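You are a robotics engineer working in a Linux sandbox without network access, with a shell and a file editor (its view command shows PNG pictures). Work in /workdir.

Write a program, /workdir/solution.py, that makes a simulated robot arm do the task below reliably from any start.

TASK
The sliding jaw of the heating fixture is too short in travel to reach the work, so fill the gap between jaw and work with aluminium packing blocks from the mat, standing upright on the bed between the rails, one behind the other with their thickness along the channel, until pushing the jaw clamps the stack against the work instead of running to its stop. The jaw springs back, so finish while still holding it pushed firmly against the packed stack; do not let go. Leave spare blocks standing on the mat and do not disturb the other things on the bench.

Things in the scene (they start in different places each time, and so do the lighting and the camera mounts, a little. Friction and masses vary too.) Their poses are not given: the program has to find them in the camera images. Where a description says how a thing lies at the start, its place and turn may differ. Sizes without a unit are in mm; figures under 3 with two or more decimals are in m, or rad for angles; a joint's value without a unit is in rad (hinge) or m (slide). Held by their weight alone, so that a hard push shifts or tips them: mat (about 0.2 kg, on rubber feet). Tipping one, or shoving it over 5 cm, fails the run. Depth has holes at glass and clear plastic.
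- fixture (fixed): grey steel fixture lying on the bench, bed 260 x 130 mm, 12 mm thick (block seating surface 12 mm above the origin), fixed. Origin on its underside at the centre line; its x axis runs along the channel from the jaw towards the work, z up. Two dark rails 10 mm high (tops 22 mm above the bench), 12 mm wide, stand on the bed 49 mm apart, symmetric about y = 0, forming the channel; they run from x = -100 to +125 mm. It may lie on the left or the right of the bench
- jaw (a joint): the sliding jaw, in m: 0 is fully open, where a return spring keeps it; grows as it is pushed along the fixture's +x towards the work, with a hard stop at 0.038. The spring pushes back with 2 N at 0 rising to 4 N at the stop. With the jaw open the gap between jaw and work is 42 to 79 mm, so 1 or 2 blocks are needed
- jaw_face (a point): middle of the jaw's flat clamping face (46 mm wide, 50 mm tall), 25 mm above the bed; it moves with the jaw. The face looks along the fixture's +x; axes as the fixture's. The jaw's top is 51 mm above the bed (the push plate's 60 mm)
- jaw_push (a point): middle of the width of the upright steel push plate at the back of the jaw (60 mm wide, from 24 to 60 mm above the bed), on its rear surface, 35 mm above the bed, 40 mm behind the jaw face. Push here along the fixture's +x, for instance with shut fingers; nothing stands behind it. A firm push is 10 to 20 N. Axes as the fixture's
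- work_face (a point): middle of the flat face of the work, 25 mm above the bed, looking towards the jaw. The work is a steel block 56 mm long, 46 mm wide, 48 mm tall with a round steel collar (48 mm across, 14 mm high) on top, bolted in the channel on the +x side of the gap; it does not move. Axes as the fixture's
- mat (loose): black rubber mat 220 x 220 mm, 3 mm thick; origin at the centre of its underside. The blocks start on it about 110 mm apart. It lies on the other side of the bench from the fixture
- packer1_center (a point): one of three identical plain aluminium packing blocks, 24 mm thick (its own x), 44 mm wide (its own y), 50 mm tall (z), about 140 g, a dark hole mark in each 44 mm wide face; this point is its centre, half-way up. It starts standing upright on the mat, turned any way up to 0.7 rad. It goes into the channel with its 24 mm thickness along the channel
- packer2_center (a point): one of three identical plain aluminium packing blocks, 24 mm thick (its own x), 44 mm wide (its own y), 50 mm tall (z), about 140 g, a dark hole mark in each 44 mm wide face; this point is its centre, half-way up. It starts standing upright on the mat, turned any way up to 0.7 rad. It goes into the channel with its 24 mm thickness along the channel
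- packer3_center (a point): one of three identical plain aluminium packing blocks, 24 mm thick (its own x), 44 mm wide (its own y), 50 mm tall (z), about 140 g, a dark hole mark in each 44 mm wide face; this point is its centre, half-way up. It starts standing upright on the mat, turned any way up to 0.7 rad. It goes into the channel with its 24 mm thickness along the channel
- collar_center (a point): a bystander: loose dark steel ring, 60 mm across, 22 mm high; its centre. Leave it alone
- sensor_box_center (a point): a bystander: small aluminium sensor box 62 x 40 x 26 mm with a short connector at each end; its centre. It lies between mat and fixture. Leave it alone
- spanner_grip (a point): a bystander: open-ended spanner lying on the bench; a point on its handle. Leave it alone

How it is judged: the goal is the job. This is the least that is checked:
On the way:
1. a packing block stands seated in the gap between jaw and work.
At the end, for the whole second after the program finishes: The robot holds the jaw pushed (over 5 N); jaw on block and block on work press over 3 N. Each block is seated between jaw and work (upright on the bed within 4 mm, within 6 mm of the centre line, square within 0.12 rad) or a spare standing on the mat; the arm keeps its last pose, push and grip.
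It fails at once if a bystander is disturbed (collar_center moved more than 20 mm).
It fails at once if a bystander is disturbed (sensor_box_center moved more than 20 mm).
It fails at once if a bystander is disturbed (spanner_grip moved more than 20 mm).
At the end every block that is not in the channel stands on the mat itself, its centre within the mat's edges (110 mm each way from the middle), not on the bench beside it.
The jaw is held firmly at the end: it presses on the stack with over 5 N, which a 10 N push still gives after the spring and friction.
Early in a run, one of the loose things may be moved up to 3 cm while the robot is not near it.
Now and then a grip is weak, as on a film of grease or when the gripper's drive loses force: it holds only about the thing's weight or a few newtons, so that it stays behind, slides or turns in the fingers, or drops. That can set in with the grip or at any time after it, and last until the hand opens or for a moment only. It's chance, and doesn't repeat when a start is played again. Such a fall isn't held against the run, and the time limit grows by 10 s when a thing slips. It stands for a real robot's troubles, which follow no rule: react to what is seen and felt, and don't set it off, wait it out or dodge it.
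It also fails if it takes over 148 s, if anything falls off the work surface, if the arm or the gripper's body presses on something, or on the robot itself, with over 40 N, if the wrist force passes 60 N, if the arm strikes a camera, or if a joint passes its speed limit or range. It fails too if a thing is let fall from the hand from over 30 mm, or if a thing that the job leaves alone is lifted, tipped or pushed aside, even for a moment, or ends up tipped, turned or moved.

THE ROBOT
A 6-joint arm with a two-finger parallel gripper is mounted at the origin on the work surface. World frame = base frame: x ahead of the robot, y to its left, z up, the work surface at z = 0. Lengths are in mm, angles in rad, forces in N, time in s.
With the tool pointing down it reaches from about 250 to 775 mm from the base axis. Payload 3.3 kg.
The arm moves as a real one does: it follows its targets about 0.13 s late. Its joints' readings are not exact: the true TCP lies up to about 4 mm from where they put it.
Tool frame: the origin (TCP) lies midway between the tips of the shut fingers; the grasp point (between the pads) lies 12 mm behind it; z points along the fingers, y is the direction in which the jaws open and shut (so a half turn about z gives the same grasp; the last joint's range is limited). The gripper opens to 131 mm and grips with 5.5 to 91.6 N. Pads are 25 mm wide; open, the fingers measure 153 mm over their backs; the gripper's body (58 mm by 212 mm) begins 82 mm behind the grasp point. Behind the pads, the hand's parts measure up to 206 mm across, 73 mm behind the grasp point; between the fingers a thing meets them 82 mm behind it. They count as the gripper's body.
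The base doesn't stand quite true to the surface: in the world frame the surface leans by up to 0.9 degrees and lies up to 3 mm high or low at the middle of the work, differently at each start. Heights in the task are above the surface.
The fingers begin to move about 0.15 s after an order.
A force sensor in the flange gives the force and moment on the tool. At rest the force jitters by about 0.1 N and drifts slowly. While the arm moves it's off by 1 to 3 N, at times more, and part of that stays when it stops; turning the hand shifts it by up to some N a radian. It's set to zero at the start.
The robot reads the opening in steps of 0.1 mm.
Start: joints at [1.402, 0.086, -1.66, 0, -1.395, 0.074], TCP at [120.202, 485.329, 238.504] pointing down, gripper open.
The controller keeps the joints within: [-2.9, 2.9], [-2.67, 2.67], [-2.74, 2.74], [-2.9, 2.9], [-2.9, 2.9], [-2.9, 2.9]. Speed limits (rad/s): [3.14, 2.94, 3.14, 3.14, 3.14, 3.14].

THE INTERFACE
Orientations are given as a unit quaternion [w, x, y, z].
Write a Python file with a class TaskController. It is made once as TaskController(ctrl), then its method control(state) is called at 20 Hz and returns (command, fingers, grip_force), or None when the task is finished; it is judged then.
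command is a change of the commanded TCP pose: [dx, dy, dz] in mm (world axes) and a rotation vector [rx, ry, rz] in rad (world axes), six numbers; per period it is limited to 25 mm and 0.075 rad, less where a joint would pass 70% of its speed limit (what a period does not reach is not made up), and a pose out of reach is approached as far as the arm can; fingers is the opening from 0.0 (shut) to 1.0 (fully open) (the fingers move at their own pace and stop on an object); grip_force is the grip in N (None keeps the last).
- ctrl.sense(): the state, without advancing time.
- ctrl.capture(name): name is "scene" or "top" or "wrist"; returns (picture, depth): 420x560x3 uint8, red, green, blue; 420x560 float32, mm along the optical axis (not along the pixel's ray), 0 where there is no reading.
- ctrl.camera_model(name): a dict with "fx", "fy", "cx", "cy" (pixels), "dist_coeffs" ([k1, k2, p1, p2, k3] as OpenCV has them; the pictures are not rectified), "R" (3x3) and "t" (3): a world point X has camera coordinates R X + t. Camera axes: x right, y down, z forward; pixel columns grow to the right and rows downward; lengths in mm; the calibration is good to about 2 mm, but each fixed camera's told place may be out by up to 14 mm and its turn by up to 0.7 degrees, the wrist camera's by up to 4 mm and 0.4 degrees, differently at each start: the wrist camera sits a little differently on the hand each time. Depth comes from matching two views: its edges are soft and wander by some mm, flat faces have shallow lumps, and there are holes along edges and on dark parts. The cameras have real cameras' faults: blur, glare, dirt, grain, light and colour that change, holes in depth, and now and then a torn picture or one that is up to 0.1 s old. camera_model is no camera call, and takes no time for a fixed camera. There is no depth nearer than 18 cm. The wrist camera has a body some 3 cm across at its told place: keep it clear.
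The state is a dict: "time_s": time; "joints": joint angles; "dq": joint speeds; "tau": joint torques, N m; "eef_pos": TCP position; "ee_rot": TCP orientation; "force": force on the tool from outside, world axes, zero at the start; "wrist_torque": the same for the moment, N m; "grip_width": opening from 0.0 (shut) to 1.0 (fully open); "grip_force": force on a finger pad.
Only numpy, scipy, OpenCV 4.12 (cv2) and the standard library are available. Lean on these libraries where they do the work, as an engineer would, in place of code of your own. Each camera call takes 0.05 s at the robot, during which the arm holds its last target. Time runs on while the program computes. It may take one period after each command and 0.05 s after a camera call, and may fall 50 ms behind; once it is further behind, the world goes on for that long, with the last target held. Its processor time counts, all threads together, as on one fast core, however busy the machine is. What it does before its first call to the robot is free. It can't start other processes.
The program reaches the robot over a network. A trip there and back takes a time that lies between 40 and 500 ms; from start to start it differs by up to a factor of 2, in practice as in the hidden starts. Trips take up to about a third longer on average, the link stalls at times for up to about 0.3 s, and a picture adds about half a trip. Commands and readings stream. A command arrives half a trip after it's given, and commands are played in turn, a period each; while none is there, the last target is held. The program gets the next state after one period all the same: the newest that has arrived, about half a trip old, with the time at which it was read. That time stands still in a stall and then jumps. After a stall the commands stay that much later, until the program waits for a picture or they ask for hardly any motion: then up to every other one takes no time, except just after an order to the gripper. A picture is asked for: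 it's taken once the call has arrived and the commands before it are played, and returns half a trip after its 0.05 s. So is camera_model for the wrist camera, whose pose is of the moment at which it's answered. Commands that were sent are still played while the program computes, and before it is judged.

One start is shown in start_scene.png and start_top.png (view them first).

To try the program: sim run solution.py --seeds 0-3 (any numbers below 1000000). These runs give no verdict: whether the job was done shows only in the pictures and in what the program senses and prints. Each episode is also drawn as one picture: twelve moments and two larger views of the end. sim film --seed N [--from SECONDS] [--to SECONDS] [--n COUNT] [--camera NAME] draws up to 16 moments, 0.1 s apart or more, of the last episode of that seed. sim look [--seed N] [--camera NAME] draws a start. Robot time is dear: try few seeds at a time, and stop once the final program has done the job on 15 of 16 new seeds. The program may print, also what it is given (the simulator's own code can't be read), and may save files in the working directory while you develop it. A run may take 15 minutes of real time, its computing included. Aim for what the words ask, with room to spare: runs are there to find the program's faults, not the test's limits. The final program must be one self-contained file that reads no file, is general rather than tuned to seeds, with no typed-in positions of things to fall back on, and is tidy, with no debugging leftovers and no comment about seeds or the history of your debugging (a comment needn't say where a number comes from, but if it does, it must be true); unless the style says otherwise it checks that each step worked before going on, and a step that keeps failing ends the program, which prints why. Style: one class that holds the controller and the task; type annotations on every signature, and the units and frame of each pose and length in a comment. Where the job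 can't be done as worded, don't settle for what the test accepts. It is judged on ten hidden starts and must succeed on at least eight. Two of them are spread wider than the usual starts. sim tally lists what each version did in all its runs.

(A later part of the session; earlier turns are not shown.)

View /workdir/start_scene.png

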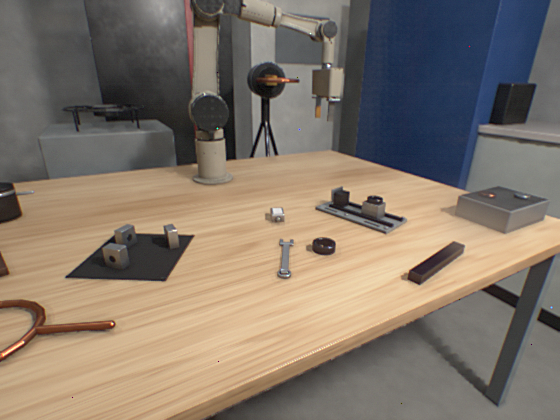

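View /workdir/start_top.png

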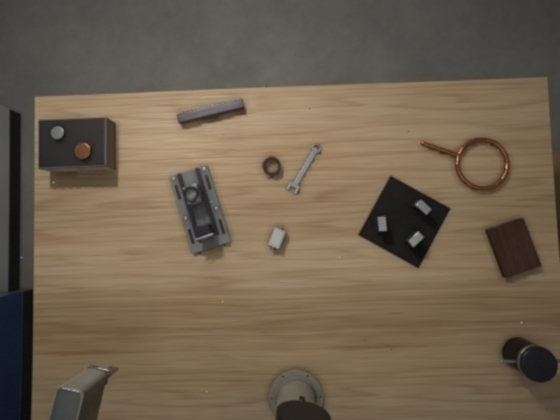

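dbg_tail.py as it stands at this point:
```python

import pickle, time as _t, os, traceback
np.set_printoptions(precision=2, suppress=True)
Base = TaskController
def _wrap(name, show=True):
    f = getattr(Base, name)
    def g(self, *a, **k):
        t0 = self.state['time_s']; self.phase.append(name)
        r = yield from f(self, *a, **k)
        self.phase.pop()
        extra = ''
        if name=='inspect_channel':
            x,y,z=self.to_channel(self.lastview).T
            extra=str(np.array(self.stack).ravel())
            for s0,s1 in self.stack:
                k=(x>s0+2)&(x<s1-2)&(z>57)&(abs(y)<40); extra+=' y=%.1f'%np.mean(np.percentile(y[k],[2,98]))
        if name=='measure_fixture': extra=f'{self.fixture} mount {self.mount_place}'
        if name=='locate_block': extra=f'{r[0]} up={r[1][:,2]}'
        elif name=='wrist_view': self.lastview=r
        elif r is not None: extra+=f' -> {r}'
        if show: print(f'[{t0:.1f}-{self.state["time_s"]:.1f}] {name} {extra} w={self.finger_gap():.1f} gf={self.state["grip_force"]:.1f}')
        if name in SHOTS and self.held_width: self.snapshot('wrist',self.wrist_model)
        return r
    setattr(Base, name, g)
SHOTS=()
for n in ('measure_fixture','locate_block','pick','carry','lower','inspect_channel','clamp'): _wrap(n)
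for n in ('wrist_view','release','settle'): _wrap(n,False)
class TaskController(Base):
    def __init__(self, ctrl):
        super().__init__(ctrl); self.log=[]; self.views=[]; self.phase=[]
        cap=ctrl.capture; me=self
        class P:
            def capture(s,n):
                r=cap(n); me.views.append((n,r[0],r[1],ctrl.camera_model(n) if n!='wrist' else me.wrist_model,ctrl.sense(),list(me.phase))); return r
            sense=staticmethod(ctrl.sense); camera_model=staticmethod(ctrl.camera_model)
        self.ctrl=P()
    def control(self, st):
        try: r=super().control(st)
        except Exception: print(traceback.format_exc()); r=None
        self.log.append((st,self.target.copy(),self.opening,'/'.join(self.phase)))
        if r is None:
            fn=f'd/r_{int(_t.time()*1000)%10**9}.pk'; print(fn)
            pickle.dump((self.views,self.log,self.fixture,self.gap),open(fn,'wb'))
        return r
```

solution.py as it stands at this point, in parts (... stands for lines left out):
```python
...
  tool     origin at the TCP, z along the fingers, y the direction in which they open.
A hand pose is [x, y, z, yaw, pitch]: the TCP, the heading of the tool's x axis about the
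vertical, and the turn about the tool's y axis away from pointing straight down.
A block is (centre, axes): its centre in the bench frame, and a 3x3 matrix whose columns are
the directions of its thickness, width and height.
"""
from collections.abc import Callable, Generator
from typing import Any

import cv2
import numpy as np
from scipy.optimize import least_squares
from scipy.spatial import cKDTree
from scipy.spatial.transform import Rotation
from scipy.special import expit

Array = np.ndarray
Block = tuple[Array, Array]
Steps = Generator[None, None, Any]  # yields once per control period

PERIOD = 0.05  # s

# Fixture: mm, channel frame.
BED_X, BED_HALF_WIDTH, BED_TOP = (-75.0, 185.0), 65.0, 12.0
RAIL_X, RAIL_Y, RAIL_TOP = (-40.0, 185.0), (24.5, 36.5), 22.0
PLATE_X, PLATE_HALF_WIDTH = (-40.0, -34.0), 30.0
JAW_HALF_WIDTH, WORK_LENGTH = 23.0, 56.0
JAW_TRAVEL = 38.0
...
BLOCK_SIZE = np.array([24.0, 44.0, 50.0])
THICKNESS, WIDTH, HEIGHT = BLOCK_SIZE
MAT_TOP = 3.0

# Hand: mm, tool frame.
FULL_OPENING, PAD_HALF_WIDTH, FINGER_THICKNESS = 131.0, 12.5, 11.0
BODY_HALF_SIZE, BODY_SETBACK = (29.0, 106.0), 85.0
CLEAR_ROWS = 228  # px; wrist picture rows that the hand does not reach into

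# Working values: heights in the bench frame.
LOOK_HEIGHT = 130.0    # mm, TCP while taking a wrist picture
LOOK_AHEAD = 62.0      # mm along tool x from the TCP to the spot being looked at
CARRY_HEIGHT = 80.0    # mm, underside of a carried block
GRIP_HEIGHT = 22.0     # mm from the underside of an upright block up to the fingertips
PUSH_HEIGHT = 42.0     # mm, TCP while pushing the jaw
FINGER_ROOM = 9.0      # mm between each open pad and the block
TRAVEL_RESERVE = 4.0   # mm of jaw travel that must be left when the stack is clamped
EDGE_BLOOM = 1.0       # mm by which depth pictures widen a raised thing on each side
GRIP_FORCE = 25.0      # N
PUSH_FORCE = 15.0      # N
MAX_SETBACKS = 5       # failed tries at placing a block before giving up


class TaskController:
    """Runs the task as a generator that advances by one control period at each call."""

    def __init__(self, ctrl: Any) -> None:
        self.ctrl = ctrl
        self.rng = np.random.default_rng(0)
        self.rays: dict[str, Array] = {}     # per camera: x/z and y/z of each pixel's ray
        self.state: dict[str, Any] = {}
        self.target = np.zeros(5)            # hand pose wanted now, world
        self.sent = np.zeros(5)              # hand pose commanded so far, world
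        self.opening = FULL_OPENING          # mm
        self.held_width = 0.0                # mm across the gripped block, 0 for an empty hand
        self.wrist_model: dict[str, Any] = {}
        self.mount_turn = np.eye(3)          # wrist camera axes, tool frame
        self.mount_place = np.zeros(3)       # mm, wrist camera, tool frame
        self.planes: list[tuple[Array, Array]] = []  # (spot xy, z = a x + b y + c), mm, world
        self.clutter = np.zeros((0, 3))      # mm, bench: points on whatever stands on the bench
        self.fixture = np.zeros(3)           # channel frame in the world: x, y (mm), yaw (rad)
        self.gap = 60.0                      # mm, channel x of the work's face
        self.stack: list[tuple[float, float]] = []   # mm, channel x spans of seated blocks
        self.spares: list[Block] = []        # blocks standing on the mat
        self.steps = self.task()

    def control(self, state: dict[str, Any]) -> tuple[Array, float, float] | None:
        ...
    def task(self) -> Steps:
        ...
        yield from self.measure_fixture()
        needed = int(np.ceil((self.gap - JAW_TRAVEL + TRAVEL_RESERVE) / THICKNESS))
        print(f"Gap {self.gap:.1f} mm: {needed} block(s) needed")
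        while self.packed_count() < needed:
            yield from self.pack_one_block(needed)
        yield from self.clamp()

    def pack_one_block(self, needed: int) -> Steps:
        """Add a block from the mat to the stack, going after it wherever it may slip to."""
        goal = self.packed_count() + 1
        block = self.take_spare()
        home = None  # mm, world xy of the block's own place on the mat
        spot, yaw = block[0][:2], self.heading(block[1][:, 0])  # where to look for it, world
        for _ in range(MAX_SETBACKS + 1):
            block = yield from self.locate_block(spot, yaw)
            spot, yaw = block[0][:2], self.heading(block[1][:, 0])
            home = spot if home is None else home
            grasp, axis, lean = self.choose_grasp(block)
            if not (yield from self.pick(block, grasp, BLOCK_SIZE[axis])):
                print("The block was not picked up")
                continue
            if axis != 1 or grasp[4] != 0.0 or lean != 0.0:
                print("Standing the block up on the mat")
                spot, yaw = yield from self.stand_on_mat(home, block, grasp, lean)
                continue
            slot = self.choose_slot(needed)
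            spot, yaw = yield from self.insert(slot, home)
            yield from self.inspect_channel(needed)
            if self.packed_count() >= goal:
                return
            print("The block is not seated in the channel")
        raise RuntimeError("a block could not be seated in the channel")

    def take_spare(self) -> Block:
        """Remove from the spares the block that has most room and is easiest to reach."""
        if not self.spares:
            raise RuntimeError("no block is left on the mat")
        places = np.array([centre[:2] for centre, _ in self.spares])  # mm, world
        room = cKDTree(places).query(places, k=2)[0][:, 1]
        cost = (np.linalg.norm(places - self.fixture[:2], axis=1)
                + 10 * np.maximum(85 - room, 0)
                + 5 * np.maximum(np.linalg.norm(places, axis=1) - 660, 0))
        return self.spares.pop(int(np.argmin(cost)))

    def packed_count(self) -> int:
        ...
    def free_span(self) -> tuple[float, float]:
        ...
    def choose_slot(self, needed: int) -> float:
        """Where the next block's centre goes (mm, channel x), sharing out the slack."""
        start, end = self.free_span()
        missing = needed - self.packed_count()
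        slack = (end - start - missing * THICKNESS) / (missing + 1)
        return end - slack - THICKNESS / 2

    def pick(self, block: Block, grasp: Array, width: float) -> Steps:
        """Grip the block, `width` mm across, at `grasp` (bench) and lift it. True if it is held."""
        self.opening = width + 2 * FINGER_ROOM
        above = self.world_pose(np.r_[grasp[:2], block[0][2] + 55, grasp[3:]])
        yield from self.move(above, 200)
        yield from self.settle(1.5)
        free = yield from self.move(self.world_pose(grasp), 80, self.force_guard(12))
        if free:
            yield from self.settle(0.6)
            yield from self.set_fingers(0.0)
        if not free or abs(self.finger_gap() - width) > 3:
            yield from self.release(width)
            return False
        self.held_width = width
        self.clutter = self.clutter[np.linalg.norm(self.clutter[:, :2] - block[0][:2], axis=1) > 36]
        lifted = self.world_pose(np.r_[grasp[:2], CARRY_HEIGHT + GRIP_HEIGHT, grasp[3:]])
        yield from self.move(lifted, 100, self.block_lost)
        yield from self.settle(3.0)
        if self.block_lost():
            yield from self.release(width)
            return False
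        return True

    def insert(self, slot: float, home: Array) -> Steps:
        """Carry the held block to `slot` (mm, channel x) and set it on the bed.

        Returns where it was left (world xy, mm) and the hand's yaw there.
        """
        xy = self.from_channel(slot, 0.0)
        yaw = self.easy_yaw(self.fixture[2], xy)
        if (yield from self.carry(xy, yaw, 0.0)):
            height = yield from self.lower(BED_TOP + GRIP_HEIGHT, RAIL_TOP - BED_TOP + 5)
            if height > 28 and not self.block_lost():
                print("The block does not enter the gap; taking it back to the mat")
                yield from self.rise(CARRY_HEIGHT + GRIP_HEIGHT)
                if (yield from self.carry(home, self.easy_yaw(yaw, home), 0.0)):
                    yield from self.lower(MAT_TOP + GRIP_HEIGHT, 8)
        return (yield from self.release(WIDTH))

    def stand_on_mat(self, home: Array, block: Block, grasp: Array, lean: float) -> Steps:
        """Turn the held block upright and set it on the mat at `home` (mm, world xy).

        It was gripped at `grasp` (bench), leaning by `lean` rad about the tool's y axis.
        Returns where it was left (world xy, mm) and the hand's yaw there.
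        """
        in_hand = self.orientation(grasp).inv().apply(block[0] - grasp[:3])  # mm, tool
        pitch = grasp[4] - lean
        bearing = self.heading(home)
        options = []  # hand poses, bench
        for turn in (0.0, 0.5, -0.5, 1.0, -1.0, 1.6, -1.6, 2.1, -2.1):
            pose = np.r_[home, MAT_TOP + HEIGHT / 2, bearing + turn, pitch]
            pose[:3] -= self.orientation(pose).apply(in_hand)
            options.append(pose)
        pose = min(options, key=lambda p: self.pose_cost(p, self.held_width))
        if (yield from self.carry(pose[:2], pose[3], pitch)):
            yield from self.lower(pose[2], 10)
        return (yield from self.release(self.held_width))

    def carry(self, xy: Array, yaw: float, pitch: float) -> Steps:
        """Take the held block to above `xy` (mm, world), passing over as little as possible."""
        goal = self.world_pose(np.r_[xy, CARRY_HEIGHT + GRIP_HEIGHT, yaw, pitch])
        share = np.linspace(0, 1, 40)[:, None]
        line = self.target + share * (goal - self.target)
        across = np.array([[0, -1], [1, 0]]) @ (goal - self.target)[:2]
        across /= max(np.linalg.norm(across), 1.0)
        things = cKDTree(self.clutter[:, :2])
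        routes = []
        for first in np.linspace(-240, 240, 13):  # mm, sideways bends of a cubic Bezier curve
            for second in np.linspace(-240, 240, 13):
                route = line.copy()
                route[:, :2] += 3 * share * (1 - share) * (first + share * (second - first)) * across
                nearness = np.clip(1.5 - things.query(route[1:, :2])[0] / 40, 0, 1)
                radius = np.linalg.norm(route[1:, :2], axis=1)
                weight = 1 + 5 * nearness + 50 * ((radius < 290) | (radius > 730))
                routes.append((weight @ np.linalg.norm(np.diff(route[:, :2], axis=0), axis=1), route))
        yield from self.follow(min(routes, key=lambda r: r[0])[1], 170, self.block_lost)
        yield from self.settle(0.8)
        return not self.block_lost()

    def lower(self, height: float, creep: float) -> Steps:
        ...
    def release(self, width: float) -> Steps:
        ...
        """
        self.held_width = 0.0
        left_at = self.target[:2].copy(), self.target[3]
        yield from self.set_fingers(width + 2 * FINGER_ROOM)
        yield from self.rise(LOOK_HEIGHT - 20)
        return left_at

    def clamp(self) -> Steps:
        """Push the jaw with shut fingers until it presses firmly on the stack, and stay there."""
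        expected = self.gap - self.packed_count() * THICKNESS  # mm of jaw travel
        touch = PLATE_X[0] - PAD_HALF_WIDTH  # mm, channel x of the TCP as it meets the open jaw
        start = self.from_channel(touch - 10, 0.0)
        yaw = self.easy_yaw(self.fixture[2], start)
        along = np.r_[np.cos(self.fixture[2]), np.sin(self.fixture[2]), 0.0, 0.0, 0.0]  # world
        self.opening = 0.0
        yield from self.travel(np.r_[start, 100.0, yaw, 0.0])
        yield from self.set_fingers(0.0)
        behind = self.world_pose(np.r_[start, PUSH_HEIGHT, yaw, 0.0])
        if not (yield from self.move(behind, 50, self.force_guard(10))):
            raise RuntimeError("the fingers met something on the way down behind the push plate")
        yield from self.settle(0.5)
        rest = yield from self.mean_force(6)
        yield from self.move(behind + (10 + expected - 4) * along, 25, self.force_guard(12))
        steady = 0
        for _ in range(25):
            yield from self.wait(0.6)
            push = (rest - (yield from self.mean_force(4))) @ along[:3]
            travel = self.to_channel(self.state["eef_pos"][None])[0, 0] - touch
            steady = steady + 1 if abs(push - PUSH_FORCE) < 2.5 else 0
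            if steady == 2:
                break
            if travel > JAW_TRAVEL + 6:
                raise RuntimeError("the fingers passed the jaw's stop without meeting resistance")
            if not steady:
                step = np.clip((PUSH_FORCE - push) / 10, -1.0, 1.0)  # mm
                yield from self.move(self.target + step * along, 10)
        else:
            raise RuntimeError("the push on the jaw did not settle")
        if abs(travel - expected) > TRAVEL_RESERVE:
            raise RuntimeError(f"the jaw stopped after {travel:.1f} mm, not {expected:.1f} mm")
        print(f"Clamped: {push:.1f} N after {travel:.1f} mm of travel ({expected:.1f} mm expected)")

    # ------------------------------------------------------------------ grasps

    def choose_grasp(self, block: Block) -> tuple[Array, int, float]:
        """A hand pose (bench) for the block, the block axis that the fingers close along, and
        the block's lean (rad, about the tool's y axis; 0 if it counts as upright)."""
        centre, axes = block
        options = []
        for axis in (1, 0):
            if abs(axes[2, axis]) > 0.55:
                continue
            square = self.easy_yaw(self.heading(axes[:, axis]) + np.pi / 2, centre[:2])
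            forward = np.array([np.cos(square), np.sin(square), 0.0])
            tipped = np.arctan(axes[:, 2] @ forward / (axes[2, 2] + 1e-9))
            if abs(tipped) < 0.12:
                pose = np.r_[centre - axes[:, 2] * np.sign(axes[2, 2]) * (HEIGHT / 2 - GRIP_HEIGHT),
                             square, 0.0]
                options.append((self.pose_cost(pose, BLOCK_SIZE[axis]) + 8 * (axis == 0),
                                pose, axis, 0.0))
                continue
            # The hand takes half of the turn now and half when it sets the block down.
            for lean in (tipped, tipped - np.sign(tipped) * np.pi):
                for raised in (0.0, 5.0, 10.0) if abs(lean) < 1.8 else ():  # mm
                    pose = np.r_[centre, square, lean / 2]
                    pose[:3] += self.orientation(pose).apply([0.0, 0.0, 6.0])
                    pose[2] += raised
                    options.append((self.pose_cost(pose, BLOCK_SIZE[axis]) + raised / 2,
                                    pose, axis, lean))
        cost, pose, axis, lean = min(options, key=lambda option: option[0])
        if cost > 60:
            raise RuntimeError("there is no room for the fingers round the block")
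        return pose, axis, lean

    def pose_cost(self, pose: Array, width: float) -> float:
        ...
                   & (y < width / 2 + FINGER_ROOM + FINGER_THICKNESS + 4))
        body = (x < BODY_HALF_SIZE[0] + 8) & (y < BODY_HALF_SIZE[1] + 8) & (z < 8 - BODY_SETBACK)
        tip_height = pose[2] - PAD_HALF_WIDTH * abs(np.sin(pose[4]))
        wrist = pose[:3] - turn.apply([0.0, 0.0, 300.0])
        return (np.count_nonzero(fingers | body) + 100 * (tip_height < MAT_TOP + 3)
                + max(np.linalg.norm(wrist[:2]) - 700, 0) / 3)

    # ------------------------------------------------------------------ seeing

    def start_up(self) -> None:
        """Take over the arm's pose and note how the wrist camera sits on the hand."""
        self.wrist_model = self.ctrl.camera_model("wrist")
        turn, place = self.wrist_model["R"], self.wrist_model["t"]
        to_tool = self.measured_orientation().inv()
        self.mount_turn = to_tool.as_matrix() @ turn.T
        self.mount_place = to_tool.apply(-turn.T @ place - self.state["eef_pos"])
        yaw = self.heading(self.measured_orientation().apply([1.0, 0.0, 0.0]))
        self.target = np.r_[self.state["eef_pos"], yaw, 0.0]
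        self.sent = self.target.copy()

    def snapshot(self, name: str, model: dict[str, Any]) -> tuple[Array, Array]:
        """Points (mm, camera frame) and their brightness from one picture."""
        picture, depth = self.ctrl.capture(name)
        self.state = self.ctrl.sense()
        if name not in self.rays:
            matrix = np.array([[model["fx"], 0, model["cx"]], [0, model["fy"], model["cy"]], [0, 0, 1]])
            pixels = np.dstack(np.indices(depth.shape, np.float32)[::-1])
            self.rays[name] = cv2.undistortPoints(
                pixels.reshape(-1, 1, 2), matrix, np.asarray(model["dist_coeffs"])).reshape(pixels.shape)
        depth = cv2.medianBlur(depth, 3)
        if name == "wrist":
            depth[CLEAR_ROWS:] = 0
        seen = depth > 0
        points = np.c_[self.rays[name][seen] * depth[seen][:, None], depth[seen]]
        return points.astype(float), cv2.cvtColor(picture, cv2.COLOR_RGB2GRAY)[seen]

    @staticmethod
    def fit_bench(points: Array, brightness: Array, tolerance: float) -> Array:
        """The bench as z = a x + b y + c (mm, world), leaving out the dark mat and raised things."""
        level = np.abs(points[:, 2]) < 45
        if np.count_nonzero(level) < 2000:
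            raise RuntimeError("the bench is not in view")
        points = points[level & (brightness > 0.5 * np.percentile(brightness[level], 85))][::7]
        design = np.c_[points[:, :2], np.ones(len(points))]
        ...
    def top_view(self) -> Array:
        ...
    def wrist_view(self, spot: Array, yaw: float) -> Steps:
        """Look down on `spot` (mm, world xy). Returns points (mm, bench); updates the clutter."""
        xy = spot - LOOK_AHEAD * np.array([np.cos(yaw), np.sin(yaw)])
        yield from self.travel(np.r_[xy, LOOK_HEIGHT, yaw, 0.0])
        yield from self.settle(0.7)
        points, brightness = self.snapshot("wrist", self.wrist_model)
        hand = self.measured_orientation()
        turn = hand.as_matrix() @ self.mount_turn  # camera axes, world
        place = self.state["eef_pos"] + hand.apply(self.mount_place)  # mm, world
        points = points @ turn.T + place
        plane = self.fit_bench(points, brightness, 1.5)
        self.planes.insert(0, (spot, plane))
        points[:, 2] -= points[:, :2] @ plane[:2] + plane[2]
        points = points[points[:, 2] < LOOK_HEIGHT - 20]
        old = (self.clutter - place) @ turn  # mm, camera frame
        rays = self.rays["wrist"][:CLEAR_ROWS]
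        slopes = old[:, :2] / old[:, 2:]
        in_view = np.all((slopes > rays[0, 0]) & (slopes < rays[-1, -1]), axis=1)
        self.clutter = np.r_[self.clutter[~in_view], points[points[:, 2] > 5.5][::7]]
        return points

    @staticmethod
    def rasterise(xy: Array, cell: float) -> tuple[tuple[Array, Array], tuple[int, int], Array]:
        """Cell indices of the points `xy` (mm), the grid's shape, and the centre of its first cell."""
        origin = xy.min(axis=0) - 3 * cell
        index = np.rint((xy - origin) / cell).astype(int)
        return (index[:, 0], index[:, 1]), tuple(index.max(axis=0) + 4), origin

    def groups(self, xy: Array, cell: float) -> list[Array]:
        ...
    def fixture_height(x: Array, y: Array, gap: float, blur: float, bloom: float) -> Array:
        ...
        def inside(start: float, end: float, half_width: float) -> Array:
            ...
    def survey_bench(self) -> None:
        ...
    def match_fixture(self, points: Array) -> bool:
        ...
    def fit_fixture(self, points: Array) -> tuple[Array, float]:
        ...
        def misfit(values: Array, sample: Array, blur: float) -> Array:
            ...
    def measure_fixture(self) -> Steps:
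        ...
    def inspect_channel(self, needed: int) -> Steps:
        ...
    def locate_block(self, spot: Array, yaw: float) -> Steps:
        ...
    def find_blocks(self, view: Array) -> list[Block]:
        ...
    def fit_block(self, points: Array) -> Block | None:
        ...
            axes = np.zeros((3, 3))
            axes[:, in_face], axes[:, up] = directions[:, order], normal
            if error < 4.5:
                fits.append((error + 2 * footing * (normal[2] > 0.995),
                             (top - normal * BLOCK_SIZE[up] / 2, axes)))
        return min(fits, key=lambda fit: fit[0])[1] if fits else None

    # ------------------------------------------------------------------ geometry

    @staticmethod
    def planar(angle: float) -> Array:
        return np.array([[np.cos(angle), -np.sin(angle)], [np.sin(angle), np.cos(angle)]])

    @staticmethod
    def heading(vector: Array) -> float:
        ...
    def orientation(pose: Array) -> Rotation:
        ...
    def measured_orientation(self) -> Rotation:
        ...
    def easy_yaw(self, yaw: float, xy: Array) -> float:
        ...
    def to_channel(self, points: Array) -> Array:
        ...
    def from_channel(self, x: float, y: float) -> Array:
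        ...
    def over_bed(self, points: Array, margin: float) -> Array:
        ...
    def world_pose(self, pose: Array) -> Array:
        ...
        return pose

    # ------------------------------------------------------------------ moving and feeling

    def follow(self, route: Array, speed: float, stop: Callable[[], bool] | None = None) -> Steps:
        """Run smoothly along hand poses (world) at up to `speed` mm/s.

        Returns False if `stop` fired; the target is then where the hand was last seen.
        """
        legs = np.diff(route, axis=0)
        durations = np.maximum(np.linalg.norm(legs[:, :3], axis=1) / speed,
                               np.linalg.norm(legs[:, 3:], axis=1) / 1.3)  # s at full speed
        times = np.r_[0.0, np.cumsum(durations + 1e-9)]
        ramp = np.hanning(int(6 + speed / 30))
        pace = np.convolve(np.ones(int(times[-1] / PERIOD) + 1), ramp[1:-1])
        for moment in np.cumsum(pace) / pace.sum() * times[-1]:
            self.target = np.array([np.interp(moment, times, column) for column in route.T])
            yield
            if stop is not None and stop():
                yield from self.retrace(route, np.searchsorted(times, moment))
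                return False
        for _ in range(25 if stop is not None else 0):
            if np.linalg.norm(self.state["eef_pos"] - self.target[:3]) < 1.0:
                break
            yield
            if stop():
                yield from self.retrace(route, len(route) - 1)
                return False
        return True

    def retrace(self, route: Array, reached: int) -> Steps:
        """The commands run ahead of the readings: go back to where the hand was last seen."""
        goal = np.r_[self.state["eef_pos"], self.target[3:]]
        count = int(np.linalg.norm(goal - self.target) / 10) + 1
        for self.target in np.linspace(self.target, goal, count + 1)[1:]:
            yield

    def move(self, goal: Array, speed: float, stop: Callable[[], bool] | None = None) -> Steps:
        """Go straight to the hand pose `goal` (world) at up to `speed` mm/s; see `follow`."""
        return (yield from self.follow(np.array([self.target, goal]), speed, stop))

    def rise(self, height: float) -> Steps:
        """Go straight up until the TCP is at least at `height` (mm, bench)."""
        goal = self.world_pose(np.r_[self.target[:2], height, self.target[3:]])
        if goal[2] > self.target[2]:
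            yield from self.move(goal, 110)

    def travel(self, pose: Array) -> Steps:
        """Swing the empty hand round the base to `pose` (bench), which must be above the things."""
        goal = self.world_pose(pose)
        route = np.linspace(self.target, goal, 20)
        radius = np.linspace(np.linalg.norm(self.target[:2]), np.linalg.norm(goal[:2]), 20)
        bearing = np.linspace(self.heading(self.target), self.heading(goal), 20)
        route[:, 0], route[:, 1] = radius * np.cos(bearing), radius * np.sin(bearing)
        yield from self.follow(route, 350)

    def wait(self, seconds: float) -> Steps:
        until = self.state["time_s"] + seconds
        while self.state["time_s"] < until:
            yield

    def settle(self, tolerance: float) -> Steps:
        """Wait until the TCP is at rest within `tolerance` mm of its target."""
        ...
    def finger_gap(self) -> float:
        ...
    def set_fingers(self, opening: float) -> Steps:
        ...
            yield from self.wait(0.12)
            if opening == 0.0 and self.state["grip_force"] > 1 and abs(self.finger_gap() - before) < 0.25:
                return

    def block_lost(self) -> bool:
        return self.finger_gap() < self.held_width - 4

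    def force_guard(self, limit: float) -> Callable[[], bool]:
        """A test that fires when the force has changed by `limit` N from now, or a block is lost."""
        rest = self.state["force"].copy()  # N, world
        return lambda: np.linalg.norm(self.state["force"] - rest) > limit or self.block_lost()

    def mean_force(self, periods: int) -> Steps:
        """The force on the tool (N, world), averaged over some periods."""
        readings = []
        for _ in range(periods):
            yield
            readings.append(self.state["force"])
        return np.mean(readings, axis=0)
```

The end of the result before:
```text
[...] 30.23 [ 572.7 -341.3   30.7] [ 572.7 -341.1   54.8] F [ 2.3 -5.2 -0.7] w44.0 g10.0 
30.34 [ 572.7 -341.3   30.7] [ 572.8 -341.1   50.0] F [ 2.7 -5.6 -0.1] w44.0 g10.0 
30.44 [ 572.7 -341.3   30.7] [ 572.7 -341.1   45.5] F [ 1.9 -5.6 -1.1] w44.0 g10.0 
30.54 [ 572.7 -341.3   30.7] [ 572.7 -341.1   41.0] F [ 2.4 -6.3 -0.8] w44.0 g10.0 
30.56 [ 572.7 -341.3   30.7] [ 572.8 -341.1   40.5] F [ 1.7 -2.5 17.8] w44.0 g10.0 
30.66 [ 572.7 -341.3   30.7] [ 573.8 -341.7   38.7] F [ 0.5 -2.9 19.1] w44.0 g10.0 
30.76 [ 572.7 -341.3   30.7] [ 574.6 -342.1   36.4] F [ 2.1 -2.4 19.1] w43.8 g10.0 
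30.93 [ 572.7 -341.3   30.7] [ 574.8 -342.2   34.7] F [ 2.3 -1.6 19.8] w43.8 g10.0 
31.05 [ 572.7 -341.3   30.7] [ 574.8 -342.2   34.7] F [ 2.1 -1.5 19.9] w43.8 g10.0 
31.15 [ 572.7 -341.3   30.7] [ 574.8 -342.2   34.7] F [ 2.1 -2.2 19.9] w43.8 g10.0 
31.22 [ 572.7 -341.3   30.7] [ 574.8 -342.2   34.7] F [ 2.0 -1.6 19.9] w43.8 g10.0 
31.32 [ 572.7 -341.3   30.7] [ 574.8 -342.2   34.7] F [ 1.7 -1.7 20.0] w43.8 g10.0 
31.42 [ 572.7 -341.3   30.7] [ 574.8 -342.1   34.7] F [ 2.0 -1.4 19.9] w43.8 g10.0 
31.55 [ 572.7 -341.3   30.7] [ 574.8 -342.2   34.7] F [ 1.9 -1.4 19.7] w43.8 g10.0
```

```bash
cd /workdir; python3 - <<'E'
s=open('solution.py').read()
def between(a,b,new):
    global s
    i=s.index(a); j=s.index(b,i); s=s[:i]+new+s[j:]
def rep(a,b):
    global s
    assert s.count(a)==1,(a,s.count(a)); s=s.replace(a,b)
rep("from scipy.special import expit\n","from scipy.special import expit\nfrom scipy.stats import siegelslopes\n")
rep("GRIP_FORCE = 25.0      # N","GRIP_FORCE = 14.0      # N; light, so that a block that meets something slides in the fingers")
rep("PUSH_FORCE = 15.0      # N\n","PUSH_FORCE = 15.0      # N\nMAX_PITCH = 0.86       # rad\nREPLY_TIME = 0.9       # s allowed for a command to show in the readings\n")
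rep("CLEAR_ROWS = 228","WRIST_SETBACK = 300.0\nCLEAR_ROWS = 228")
between("    def pack_one_block","    def take_spare",'''    def pack_one_block(self, needed: int) -> Steps:
        """Add a block from the mat to the stack, going after it wherever it may slip to."""
        goal = self.packed_count() + 1
        centre, axes = self.take_spare()
        block = yield from self.locate_block(centre[:2], self.heading(axes[:, 0]))
        home = block[0][:2]  # mm, world: the block's own place on the mat
        for _ in range(MAX_TRIES):
            grasp, across, up, lean = self.choose_grasp(block)
            if not (yield from self.pick(block, grasp, BLOCK_SIZE[across])):
                print("The block stayed behind")
            elif (across, up, lean) != (1, 2, 0.0):
                print("Taking the block to the mat to turn it")
                yield from self.turn_on_mat(home, block, grasp, up, lean)
            elif (yield from self.deliver(self.choose_slot(needed), home, block[0][2] - HEIGHT / 2)):
                yield from self.inspect_channel(needed)
                if self.packed_count() >= goal:
                    return
                print("The block is not seated in the channel")
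            block = yield from self.locate_block(self.left_at, self.target[3])
        raise RuntimeError("a block could not be seated in the channel")

''')
rep("MAX_SETBACKS = 5       # failed tries at placing a block before giving up","MAX_TRIES = 7          # grasps of one block before giving up")
rep("        self.wrist_model: dict","        self.left_at = np.zeros(2)           # mm, world xy where a block was last in the hand\n        self.wrist_model: dict")
between("    def pick(","    def carry(",'''    def pick(self, block: Block, grasp: Array, width: float) -> Steps:
        """Grip the block, `width` mm across, at `grasp` (bench) and lift it. True if it is held."""
        self.opening = width + 2 * FINGER_ROOM
        self.left_at = block[0][:2]
        above = max(block[0][2] + 55, 110.0 if grasp[4] else 0.0)  # mm, bench
        yield from self.move(self.world_pose(np.r_[grasp[:2], above, grasp[3], 0.0]), 200)
        yield from self.tilt(grasp[4])
        yield from self.settle(1.5)
        free = yield from self.descend(grasp[2], 70, 12)
        if free:
            yield from self.settle(0.6)
            yield from self.set_fingers(0.0)
        if free and abs(self.finger_gap() - width) < 3:
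            self.held_width = width
            self.clutter = self.clutter[np.linalg.norm(self.clutter[:, :2] - self.left_at, axis=1) > 36]
            yield from self.rise(max(CARRY_HEIGHT + GRIP_HEIGHT, grasp[2] + 40))
            yield from self.tilt(0.0)
            yield from self.settle(3.0)
            if not self.block_lost():
                return True
        yield from self.release(width)
        return False

    def deliver(self, slot: float, home: Array, footing: float) -> Steps:
        """Carry the block just lifted from `footing` (mm, bench z) to `slot` (mm, channel x) and
        set it on the bed. If it shifts in the hand it is put down again, at the latest on the mat
        at `home` (mm, world xy). True if it was left at the fixture.
        """
        offset, hang, lean = self.block_in_hand()
        if hang > GRIP_HEIGHT + 14 or self.state["grip_force"] < 0.6 * GRIP_FORCE:
            print("The grip is weak; putting the block down to grip it again")
            yield from self.set_down(footing + hang)
            return False
        xy = self.from_channel(slot, 0.0)
        yaw = self.easy_yaw(self.fixture[2], xy)
        if not (yield from self.carry(xy, yaw)):
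            return False
        offset, hang, lean = self.block_in_hand()
        if abs(offset) < 3 and abs(lean) < 0.08:
            self.target[:2] = xy - offset * np.array([np.cos(yaw), np.sin(yaw)])
            if (yield from self.descend(RAIL_TOP + hang + 5, 45, 10)) or self.height() < BED_TOP + hang + 25:
                yield from self.set_down(BED_TOP + hang)
                return True
            yield from self.rise(CARRY_HEIGHT + GRIP_HEIGHT)
            yield from self.settle(3.0)
        print("The block does not sit square in the hand; taking it back to the mat")
        if (yield from self.carry(home, self.easy_yaw(yaw, home))):
            yield from self.set_down(MAT_TOP + self.block_in_hand()[1])
        return False

    def turn_on_mat(self, home: Array, block: Block, grasp: Array, up: int, lean: float) -> Steps:
        """Set the held block on the mat at `home` (mm, world xy) with its axis `up` vertical.

        It was gripped at `grasp` (bench), that axis leaning by `lean` rad about the tool's y axis.
        One that is left lying is laid across the arm's reach, where the hand can tilt to it.
        """
        to_tool = self.orientation(grasp).inv()
        centre, height_axis = to_tool.apply([block[0] - grasp[:3], block[1][:, 2]])  # mm, tool
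        outward = np.r_[home / np.linalg.norm(home), 0.0]  # world
        options = []
        for yaw in self.heading(home) + np.linspace(-1.8, 1.8, 13):
            pose = np.r_[home, MAT_TOP + BLOCK_SIZE[up] / 2, yaw, grasp[4] - lean]  # bench
            pose[:3] -= self.orientation(pose).apply(centre)
            lengthwise = abs(self.orientation(pose).apply(height_axis) @ outward)
            options.append((self.pose_cost(pose, self.held_width) + 30 * lengthwise
                            + abs(yaw - self.target[3]), pose))
        pose = min(options, key=lambda option: option[0])[1]
        if (yield from self.carry(pose[:2], pose[3])):
            yield from self.tilt(pose[4])
            yield from self.settle(1.5)
            yield from self.set_down(pose[2])

''')
between("    def carry(","        share =",'''    def carry(self, xy: Array, yaw: float) -> Steps:
        """Take the held block to above `xy` (mm, world), passing over as little as possible.

        Returns False, with the hand open, if the block fell on the way.
        """
        goal = self.world_pose(np.r_[xy, CARRY_HEIGHT + GRIP_HEIGHT, yaw, 0.0])
''')
between("        yield from self.follow(min(routes","    def clamp(",'''        if (yield from self.follow(min(routes, key=lambda r: r[0])[1], 170, self.block_lost)):
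            yield from self.settle(0.8)
        self.left_at = self.state["eef_pos"][:2].copy()
        if not self.block_lost():
            return True
        print("The block fell from the hand")
        yield from self.release(self.held_width)
        return False

    def set_down(self, height: float) -> Steps:
        """Lower the held block until it stands, with the TCP at about `height` (mm, bench),
        and let go of it."""
        if self.height() < height + 18 or (yield from self.descend(height + 8, 45, 10)):
            yield from self.settle(0.5)
            yield from self.descend(height - 1.5, 14, 5)
        self.left_at = self.target[:2].copy()
        yield from self.release(self.held_width)

    def release(self, width: float) -> Steps:
        """Open the fingers round a block `width` mm across and rise clear of it."""
        self.held_width = 0.0
        yield from self.set_fingers(width + 2 * FINGER_ROOM)
        yield from self.rise(LOOK_HEIGHT - 20)
        yield from self.tilt(0.0)

''')
between("        behind = self.world_pose","        if abs(travel - expected)",'''        yield from self.settle(2.0)
        if not (yield from self.descend(PUSH_HEIGHT, 50, 10)):
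            raise RuntimeError("the fingers met something on the way down behind the push plate")
        yield from self.settle(0.5)
        rest = yield from self.mean_force(6)
        yield from self.move(self.target + (10 + expected - 2) * along, 25)
        steady = 0
        for _ in range(20):
            yield from self.wait(REPLY_TIME if not steady else 0.3)
            force = (yield from self.mean_force(4)) - rest  # N, world
            push = -force @ along[:3]
            travel = self.to_channel(self.state["eef_pos"][None])[0, 0] - touch
            steady = steady + 1 if abs(push - PUSH_FORCE) < 2.0 else 0
            if steady == 2:
                break
            if travel > JAW_TRAVEL + 6:
                raise RuntimeError("the fingers passed the jaw's stop without meeting resistance")
            if not steady:
                # Step along the channel, and give way to the upward force that builds up with it.
                self.target += np.clip((PUSH_FORCE - push) / 8, -1.2, 1.2) * along
                self.target[2] += np.clip(force[2] / 25, -0.5, 0.5)
        else:
            raise RuntimeError("the push on the jaw did not settle")
''')
between("    def choose_grasp","    # ------------------------------------------------------------------ seeing",'''    def choose_grasp(self, block: Block) -> tuple[Array, int, int, float]:
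        """The best way to take the block, preferring one that leaves it upright.

        Returns the hand pose (bench), the block axis that the fingers close along, the block axis
        that is to be vertical afterwards, and its lean (rad about the tool's y axis, 0 if slight).
        """
        centre, axes = block
        options = []
        for across, up in permutations(range(3), 2):
            if abs(axes[2, across]) > 0.72:
                continue
            yaw = self.easy_yaw(self.heading(axes[:, across]) + np.pi / 2, centre[:2])
            tipped = np.arctan(axes[:2, up] @ [np.cos(yaw), np.sin(yaw)] / (axes[2, up] + 1e-9))
            tipped = tipped if abs(tipped) > 0.12 else 0.0
            detour = 0 if (across, up) == (1, 2) else 8 if up == 2 else 25
            reach = HEIGHT / 2 - GRIP_HEIGHT if abs(axes[2, 2]) > 0.8 else 6.0  # mm past the centre
            # The hand may take half of the turn now and half when it sets the block down.
            for lean, pitch in ((tipped, 0.0), (tipped, tipped / 2),
                                (tipped - np.copysign(np.pi, tipped), (tipped - np.copysign(np.pi, tipped)) / 2)):
                if abs(pitch - lean) > MAX_PITCH:
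                    continue
                for raised in (0.0, 5.0, 10.0):  # mm
                    pose = np.r_[centre, yaw, pitch]
                    pose[:3] += self.orientation(pose).apply([0.0, 0.0, reach]) + [0.0, 0.0, raised]
                    cost = self.pose_cost(pose, BLOCK_SIZE[across])
                    if cost < 50:
                        options.append((cost + detour + raised / 2, (pose, across, up, lean)))
        if not options:
            raise RuntimeError("there is no room for the fingers round the block")
        return min(options, key=lambda option: option[0])[1]

    def pose_cost(self, pose: Array, width: float) -> float:
        """How bad it is to come down to a hand pose (bench) with the fingers open round `width` mm.

        It counts the clutter that the hand would touch and how awkward the pose is for the arm.
        """
        turn = self.orientation(pose)
        near = self.clutter[np.linalg.norm(self.clutter[:, :2] - pose[:2], axis=1) < 200] - pose[:3]
        columns = near - np.array([0.0, 12.0, 24.0, 36.0])[:, None, None] * [0.0, 0.0, 1.0]
        x, y, z = (columns @ turn.as_matrix()).T  # mm, tool
        x, y = np.abs(x), np.abs(y)
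        fingers = ((x < PAD_HALF_WIDTH + 1) & (z < 3) & (y > width / 2 + FINGER_ROOM - 2)
                   & (y < width / 2 + FINGER_ROOM + FINGER_THICKNESS + 3))
        body = (x < BODY_HALF_SIZE[0] + 4) & (y < BODY_HALF_SIZE[1] + 6) & (z < 4 - BODY_SETBACK)
        tip_height = pose[2] - PAD_HALF_WIDTH * abs(np.sin(pose[4]))
        pointing = turn.apply([0.0, 0.0, 1.0])[:2]
        wrist_radius = np.linalg.norm(pose[:2] - WRIST_SETBACK * pointing)
        # Pointing away from the base lines the hand up with the forearm, where the wrist locks.
        locks = pointing @ pose[:2] / np.linalg.norm(pose[:2]) > 0.3
        return (3 * np.count_nonzero((fingers | body).any(axis=1))
                + 100 * (tip_height < MAT_TOP + 3 or locks or (pose[4] != 0 and wrist_radius > 730)))

''')
rep("from typing import Any","from itertools import permutations\nfrom typing import Any")
rep("def snapshot(self, name: str, model: dict[str, Any]) ->","def snapshot(self, name: str, model: dict[str, Any], rows: slice = slice(None)) ->")
rep('''"""Points (mm, camera frame) and their brightness from one picture."""''','''"""Points (mm, camera frame) and their brightness from some `rows` of a new picture."""''')
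between("        depth = cv2.medianBlur(depth, 3)","    @staticmethod\n    def fit_bench",'''        depth = cv2.medianBlur(depth, 3)[rows]
        seen = depth > 0
        points = np.c_[self.rays[name][rows][seen] * depth[seen][:, None], depth[seen]]
        return points.astype(float), cv2.cvtColor(picture, cv2.COLOR_RGB2GRAY)[rows][seen]

''')
rep('self.snapshot("wrist", self.wrist_model)','self.snapshot("wrist", self.wrist_model, slice(CLEAR_ROWS))')
rep("    # ------------------------------------------------------------------ geometry",'''    def block_in_hand(self) -> tuple[float, float, float]:
        """How an upright block sits between the fingers, from the depth of its front face.

        Returns the tool x of its middle line (mm), the tool z of its underside (mm) and its lean
        (rad about tool y). If the face gives no depth, the intended grip is assumed.
        """
        points, _ = self.snapshot("wrist", self.wrist_model)
        x, y, z = (points @ self.mount_turn.T + self.mount_place).T  # mm, tool
        face = (np.abs(y) < 15) & (np.abs(x - THICKNESS / 2) < 22) & (z > -12) & (z < 55)
        x, z = x[face], z[face]
        upper = np.flatnonzero(z < 14)[::3]
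        if len(upper) < 40:
            return 0.0, GRIP_HEIGHT, 0.0
        slope, intercept = siegelslopes(x[upper], z[upper])
        counts, edges = np.histogram(z[np.abs(x - intercept - slope * z) < 1.5], np.arange(4.0, 56.0, 2.0))
        dense = np.flatnonzero(counts > 0.4 * counts.max())
        runs = np.split(dense, np.flatnonzero(np.diff(dense) > 2) + 1)
        hang = edges[runs[0][-1] + 1] + 2.5 if len(dense) else GRIP_HEIGHT  # depth ends short of the edge
        return intercept + slope * hang / 2 - THICKNESS / 2, hang, np.arctan(slope)

    # ------------------------------------------------------------------ geometry''')
between("        Returns False if `stop` fired","        legs =",'''        With a `stop` test it waits for the hand to arrive, and returns False if the test fires.
        """
''')
between("            if stop is not None and stop():","    def travel(",'''            if stop is not None and stop():
                return False
        until = self.state["time_s"] + REPLY_TIME + 0.3
        while stop is not None and self.state["time_s"] < until:
            if np.linalg.norm(self.state["eef_pos"] - self.target[:3]) < 1.0:
                break
            yield
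            if stop():
                return False
        return True

    def move(self, goal: Array, speed: float, stop: Callable[[], bool] | None = None) -> Steps:
        """Go straight to the hand pose `goal` (world) at up to `speed` mm/s; see `follow`."""
        return (yield from self.follow(np.array([self.target, goal]), speed, stop))

    def descend(self, height: float, speed: float, limit: float) -> Steps:
        """Go straight down at `speed` mm/s until the TCP is at `height` (mm, bench).

        Returns False if it stopped early because the upward force grew by `limit` N.
        """
        rest = self.state["force"][2]
        goal = self.world_pose(np.r_[self.target[:2], height, self.target[3:]])
        if (yield from self.move(goal, speed, lambda: self.state["force"][2] - rest > limit)):
            return True
        # The commands run ahead of the readings, so go back up to where the contact was felt.
        goal[2] = self.state["eef_pos"][2]
        yield from self.move(goal, 200)
        yield from self.wait(REPLY_TIME / 2)
        return False

    def rise(self, height: float) -> Steps:
        """Go straight up until the TCP is at least at `height` (mm, bench)."""
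        if height > self.height():
            yield from self.move(self.world_pose(np.r_[self.target[:2], height, self.target[3:]]), 100)

    def tilt(self, pitch: float) -> Steps:
        """Turn the hand about its TCP to `pitch` rad."""
        if pitch != self.target[4]:
            yield from self.move(np.r_[self.target[:4], pitch], 200)

    def height(self) -> float:
        """The target's TCP height: mm, bench."""
        return self.target[2] - self.world_pose(np.r_[self.target[:2], 0.0, 0.0, 0.0])[2]

''')
rep("""        durations = np.maximum(np.linalg.norm(legs[:, :3], axis=1) / speed,
                               np.linalg.norm(legs[:, 3:], axis=1) / 1.3)  # s at full speed""","""        durations = np.maximum(np.linalg.norm(legs[:, :3], axis=1) / speed,
                               np.linalg.norm(legs[:, 3:] / TURN_RATES, axis=1))  # s at full speed""")
rep("MAX_PITCH =","TURN_RATES = (1.3, 0.7)  # rad/s in yaw and in pitch\nMAX_PITCH =")
between("    def force_guard","    def mean_force","")
open('solution.py','w').write(s)
d=open('dbg_tail.py').read()
d=d.replace("'lower',","'set_down','descend','turn_on_mat',").replace("class TaskController(Base):","""def _wrapf(name):
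    f=getattr(Base,name)
    def g(self,*a):
        r=f(self,*a); print('  ',name,[np.round(x,2).tolist() for x in r]); return r
    setattr(Base,name,g)
_wrapf('block_in_hand'); _wrapf('choose_grasp')
class TaskController(Base):""").replace("'descend',","")
open('dbg_tail.py','w').write(d)
E
cat solution.py dbg_tail.py > dev.py; sim run dev.py --seeds 5-10
```

```text
seed 5: ran (77.11 s, 0.57 s of it while the program computed)
  peaks (forces smoothed over 0.04 s; joint_speed as a share of its limit): {'wrist_N': 29.45, 'joint_speed': 0.62}
  printed:
    [1.1-10.6] measure_fixture [437.77 173.23  -0.16] mount [  69.1    -3.03 -183.5 ] w=131.0 gf=0.0
    Gap 78.9 mm: 2 block(s) needed
    [10.6-14.8] locate_block [ 422.99 -179.56   28.15] up=[ 0. -0.  1.] w=131.0 gf=0.0
       choose_grasp [[422.99, -179.56, 25.15, -0.4, 0.0], 1, 2, 0.0]
    [14.8-21.0] pick  -> True w=44.0 gf=14.0
       block_in_hand [-0.01, 20.5, -0.0]
    [21.9-26.0] carry  -> True w=44.0 gf=14.0
       block_in_hand [-0.03, 22.5, -0.0]
    [29.0-34.2] set_down  w=62.0 gf=0.0
    [34.2-36.8] inspect_channel [46. 68.] y=-0.1 w=62.0 gf=0.0
    [36.8-40.2] locate_block [ 496.55 -119.95   28.07] up=[0. 0. 1.] w=62.0 gf=0.0
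       choose_grasp [[496.55, -119.95, 25.07, -1.04, 0.0], 1, 2, 0.0]
    [40.2-46.4] pick  -> True w=43.8 gf=14.0
       block_in_hand [-0.57, 20.5, -0.01]
    [47.2-51.0] carry  -> True w=43.8 gf=14.0
       block_in_hand [-0.66, 20.5, -0.02]
    [54.3-61.2] set_down  w=62.0 gf=0.0
    [61.2-63.7] inspect_channel [13. 35. 46. 68.] y=0.7 y=0.3 w=62.0 gf=0.0
    Clamped: 13.1 N after 30.8 mm of travel (30.9 mm expected)
    [63.7-75.3] clamp  w=0.5 gf=6.5
    d/r_225723748.pk
seed 6: ran (65.83 s, 0.55 s of it while the program computed)
  peaks (forces smoothed over 0.04 s; joint_speed as a share of its limit): {'wrist_N': 14.01, 'joint_speed': 0.43}
  printed:
    [0.9-12.4] measure_fixture [ 549.6  -339.14   -0.09] mount [  72.42   -2.45 -183.5 ] w=131.0 gf=0.0
    Gap 46.4 mm: 1 block(s) needed
    [12.4-16.9] locate_block [538.38 311.52  27.99] up=[-0.01 -0.    1.  ] w=131.0 gf=0.0
       choose_grasp [[538.38, 311.52, 24.99, 0.3, 0.0], 1, 2, 0.0]
    [16.9-24.7] pick  -> False w=62.0 gf=0.0
    The block stayed behind
    [24.7-27.2] locate_block [536.84 314.    28.  ] up=[ 0.01 -0.01  1.  ] w=62.0 gf=0.0
       choose_grasp [[536.84, 314.0, 25.0, 0.31, 0.0], 1, 2, 0.0]
    [27.2-33.3] pick  -> True w=44.0 gf=14.0
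       block_in_hand [-0.42, 22.5, -0.0]
    [34.3-39.7] carry  -> True w=44.0 gf=14.0
       block_in_hand [-0.62, 22.5, -0.01]
    [42.8-47.8] set_down  w=62.0 gf=0.0
    [47.8-50.4] inspect_channel [13. 35.] y=-0.5 w=62.0 gf=0.0
    Clamped: 13.1 N after 22.7 mm of travel (22.4 mm expected)
    [50.4-63.9] clamp  w=0.5 gf=6.5
    d/r_225723176.pk
seed 7: ran (73.03 s, 0.47 s of it while the program computed)
  peaks (forces smoothed over 0.04 s; joint_speed as a share of its limit): {'wrist_N': 19.66, 'joint_speed': 0.59}
  printed:
    [0.9-9.7] measure_fixture [434.18 201.01  -0.19] mount [  72.76   -0.72 -183.51] w=131.0 gf=0.0
    Gap 59.3 mm: 2 block(s) needed
    [9.7-13.5] locate_block [ 497.04 -140.86   28.39] up=[ 0.02 -0.01  1.  ] w=131.0 gf=0.0
       choose_grasp [[497.04, -140.86, 25.39, -0.41, 0.0], 1, 2, 0.0]
    [13.5-19.3] pick  -> True w=44.1 gf=13.9
       block_in_hand [0.43, 22.5, 0.0]
    [19.9-23.0] carry  -> True w=44.1 gf=13.9
       block_in_hand [0.19, 22.5, -0.01]
    [25.6-32.2] set_down  w=62.0 gf=0.0
    [32.2-34.4] inspect_channel [33. 55.] y=0.2 w=62.0 gf=0.0
    [34.4-37.9] locate_block [ 630.14 -142.33   28.51] up=[-0.01 -0.    1.  ] w=62.0 gf=0.0
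       choose_grasp [[630.14, -142.33, 25.51, -1.29, 0.0], 1, 2, 0.0]
    [37.9-43.6] pick  -> True w=44.0 gf=13.9
       block_in_hand [-0.69, 20.5, -0.02]
    [44.1-47.8] carry  -> True w=44.0 gf=13.9
       block_in_hand [-0.94, 22.5, -0.02]
    [50.4-55.2] set_down  w=62.0 gf=0.0
    [55.2-57.5] inspect_channel [ 5. 28. 32. 56.] y=0.1 y=0.3 w=62.0 gf=0.0
    Clamped: 13.6 N after 11.2 mm of travel (11.3 mm expected)
    [57.5-71.3] clamp  w=0.5 gf=6.6
    d/r_225721284.pk
seed 8: ran (71.64 s, 0.61 s of it while the program computed)
  peaks (forces smoothed over 0.04 s; joint_speed as a share of its limit): {'wrist_N': 14.72, 'joint_speed': 0.43}
  printed:
    [0.8-11.0] measure_fixture [ 413.32 -237.38    0.19] mount [  73.13   -1.01 -183.53] w=131.0 gf=0.0
    Gap 59.0 mm: 2 block(s) needed
    [11.0-15.2] locate_block [458.54 162.11  27.94] up=[ 0. -0.  1.] w=131.0 gf=0.0
       choose_grasp [[458.54, 162.11, 24.94, 0.93, 0.0], 1, 2, 0.0]
    [15.2-20.8] pick  -> True w=44.0 gf=14.0
       block_in_hand [-0.1, 22.5, -0.0]
    [21.4-25.2] carry  -> True w=44.0 gf=14.0
       block_in_hand [-0.04, 22.5, 0.0]
    [27.8-32.8] set_down  w=62.0 gf=0.0
    [32.8-35.1] inspect_channel [32. 53.] y=-0.4 w=62.0 gf=0.0
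    [35.1-38.2] locate_block [557.22 185.72  27.99] up=[0. 0. 1.] w=62.0 gf=0.0
       choose_grasp [[557.22, 185.72, 24.99, 1.47, 0.0], 1, 2, 0.0]
    [38.2-43.8] pick  -> True w=44.0 gf=14.0
       block_in_hand [0.55, 22.5, -0.01]
    [44.5-48.4] carry  -> True w=44.0 gf=14.0
       block_in_hand [0.6, 22.5, 0.0]
    [51.0-55.9] set_down  w=62.0 gf=0.0
    [55.9-58.2] inspect_channel [ 5. 27. 32. 54.] y=-0.2 y=-0.2 w=62.0 gf=0.0
    Clamped: 13.0 N after 11.5 mm of travel (11.0 mm expected)
    [58.2-69.9] clamp  w=0.5 gf=6.5
    d/r_225720790.pk
seed 9: ran (54.06 s, 0.68 s of it while the program computed)
  peaks (forces smoothed over 0.04 s; joint_speed as a share of its limit): {'wrist_N': 28.05, 'joint_speed': 0.43}
  printed:
    [2.5-11.0] measure_fixture [403.36 297.14   0.19] mount [  71.32   -3.53 -183.49] w=131.0 gf=0.0
    Gap 57.8 mm: 1 block(s) needed
    [11.0-15.4] locate_block [ 457.61 -261.8    28.09] up=[ 0.01 -0.01  1.  ] w=131.0 gf=0.0
       choose_grasp [[457.61, -261.8, 25.09, -0.3, 0.0], 1, 2, 0.0]
    [15.4-21.0] pick  -> True w=44.0 gf=14.0
       block_in_hand [-0.51, 22.5, -0.0]
    [21.7-26.4] carry  -> True w=44.0 gf=14.0
       block_in_hand [-0.48, 20.5, -0.0]
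    [28.9-35.1] set_down  w=62.0 gf=0.0
    [35.1-37.6] inspect_channel [19. 41.] y=0.5 w=62.0 gf=0.0
    Clamped: 13.5 N after 34.0 mm of travel (33.8 mm expected)
    [37.6-52.4] clamp  w=0.5 gf=6.7
    d/r_225782065.pk
seed 10: ran (72.69 s, 0.41 s of it while the program computed)
  peaks (forces smoothed over 0.04 s; joint_speed as a share of its limit): {'wrist_N': 14.42, 'joint_speed': 0.43}
  printed:
    [0.9-11.5] measure_fixture [ 608.18 -164.75   -0.25] mount [  74.2     1.18 -183.53] w=131.0 gf=0.0
    Gap 77.3 mm: 2 block(s) needed
    [11.5-14.6] locate_block [580.76 131.88  28.12] up=[ 0.   -0.01  1.  ] w=131.0 gf=0.0
       choose_grasp [[580.76, 131.88, 25.12, -0.82, 0.0], 1, 2, 0.0]
    [14.6-20.5] pick  -> True w=43.8 gf=14.0
       block_in_hand [-0.13, 22.5, -0.02]
    [21.3-24.6] carry  -> True w=43.8 gf=14.0
       block_in_hand [0.19, 22.5, -0.01]
    [27.6-32.5] set_down  w=62.0 gf=0.0
    [32.5-35.0] inspect_channel [45. 67.] y=-0.1 w=62.0 gf=0.0
    [35.0-38.1] locate_block [467.5  109.34  28.12] up=[ 0.01 -0.    1.  ] w=62.0 gf=0.0
       choose_grasp [[467.5, 109.34, 25.12, 0.42, 0.0], 1, 2, 0.0]
    [38.1-43.9] pick  -> True w=44.3 gf=13.9
       block_in_hand [-0.43, 20.5, -0.02]
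    [44.7-48.5] carry  -> True w=44.3 gf=13.9
       block_in_hand [-0.36, 22.5, -0.02]
    [51.3-56.2] set_down  w=62.0 gf=0.0
    [56.2-58.5] inspect_channel [11. 34. 45. 67.] y=-0.1 y=0.2 w=62.0 gf=0.0
    Clamped: 13.2 N after 29.3 mm of travel (29.3 mm expected)
    [58.5-70.8] clamp  w=0.5 gf=6.7
    d/r_225795432.pk
seed 5 drawn, picture: /workdir/pics/film_19_5.png
seed 6 drawn, picture: /workdir/pics/film_19_6.png
seed 7 drawn, picture: /workdir/pics/film_19_7.png
seed 8 drawn, picture: /workdir/pics/film_19_8.png
seed 9 drawn, picture: /workdir/pics/film_19_9.png
seed 10 drawn, picture: /workdir/pics/film_19_10.png
6 run
```

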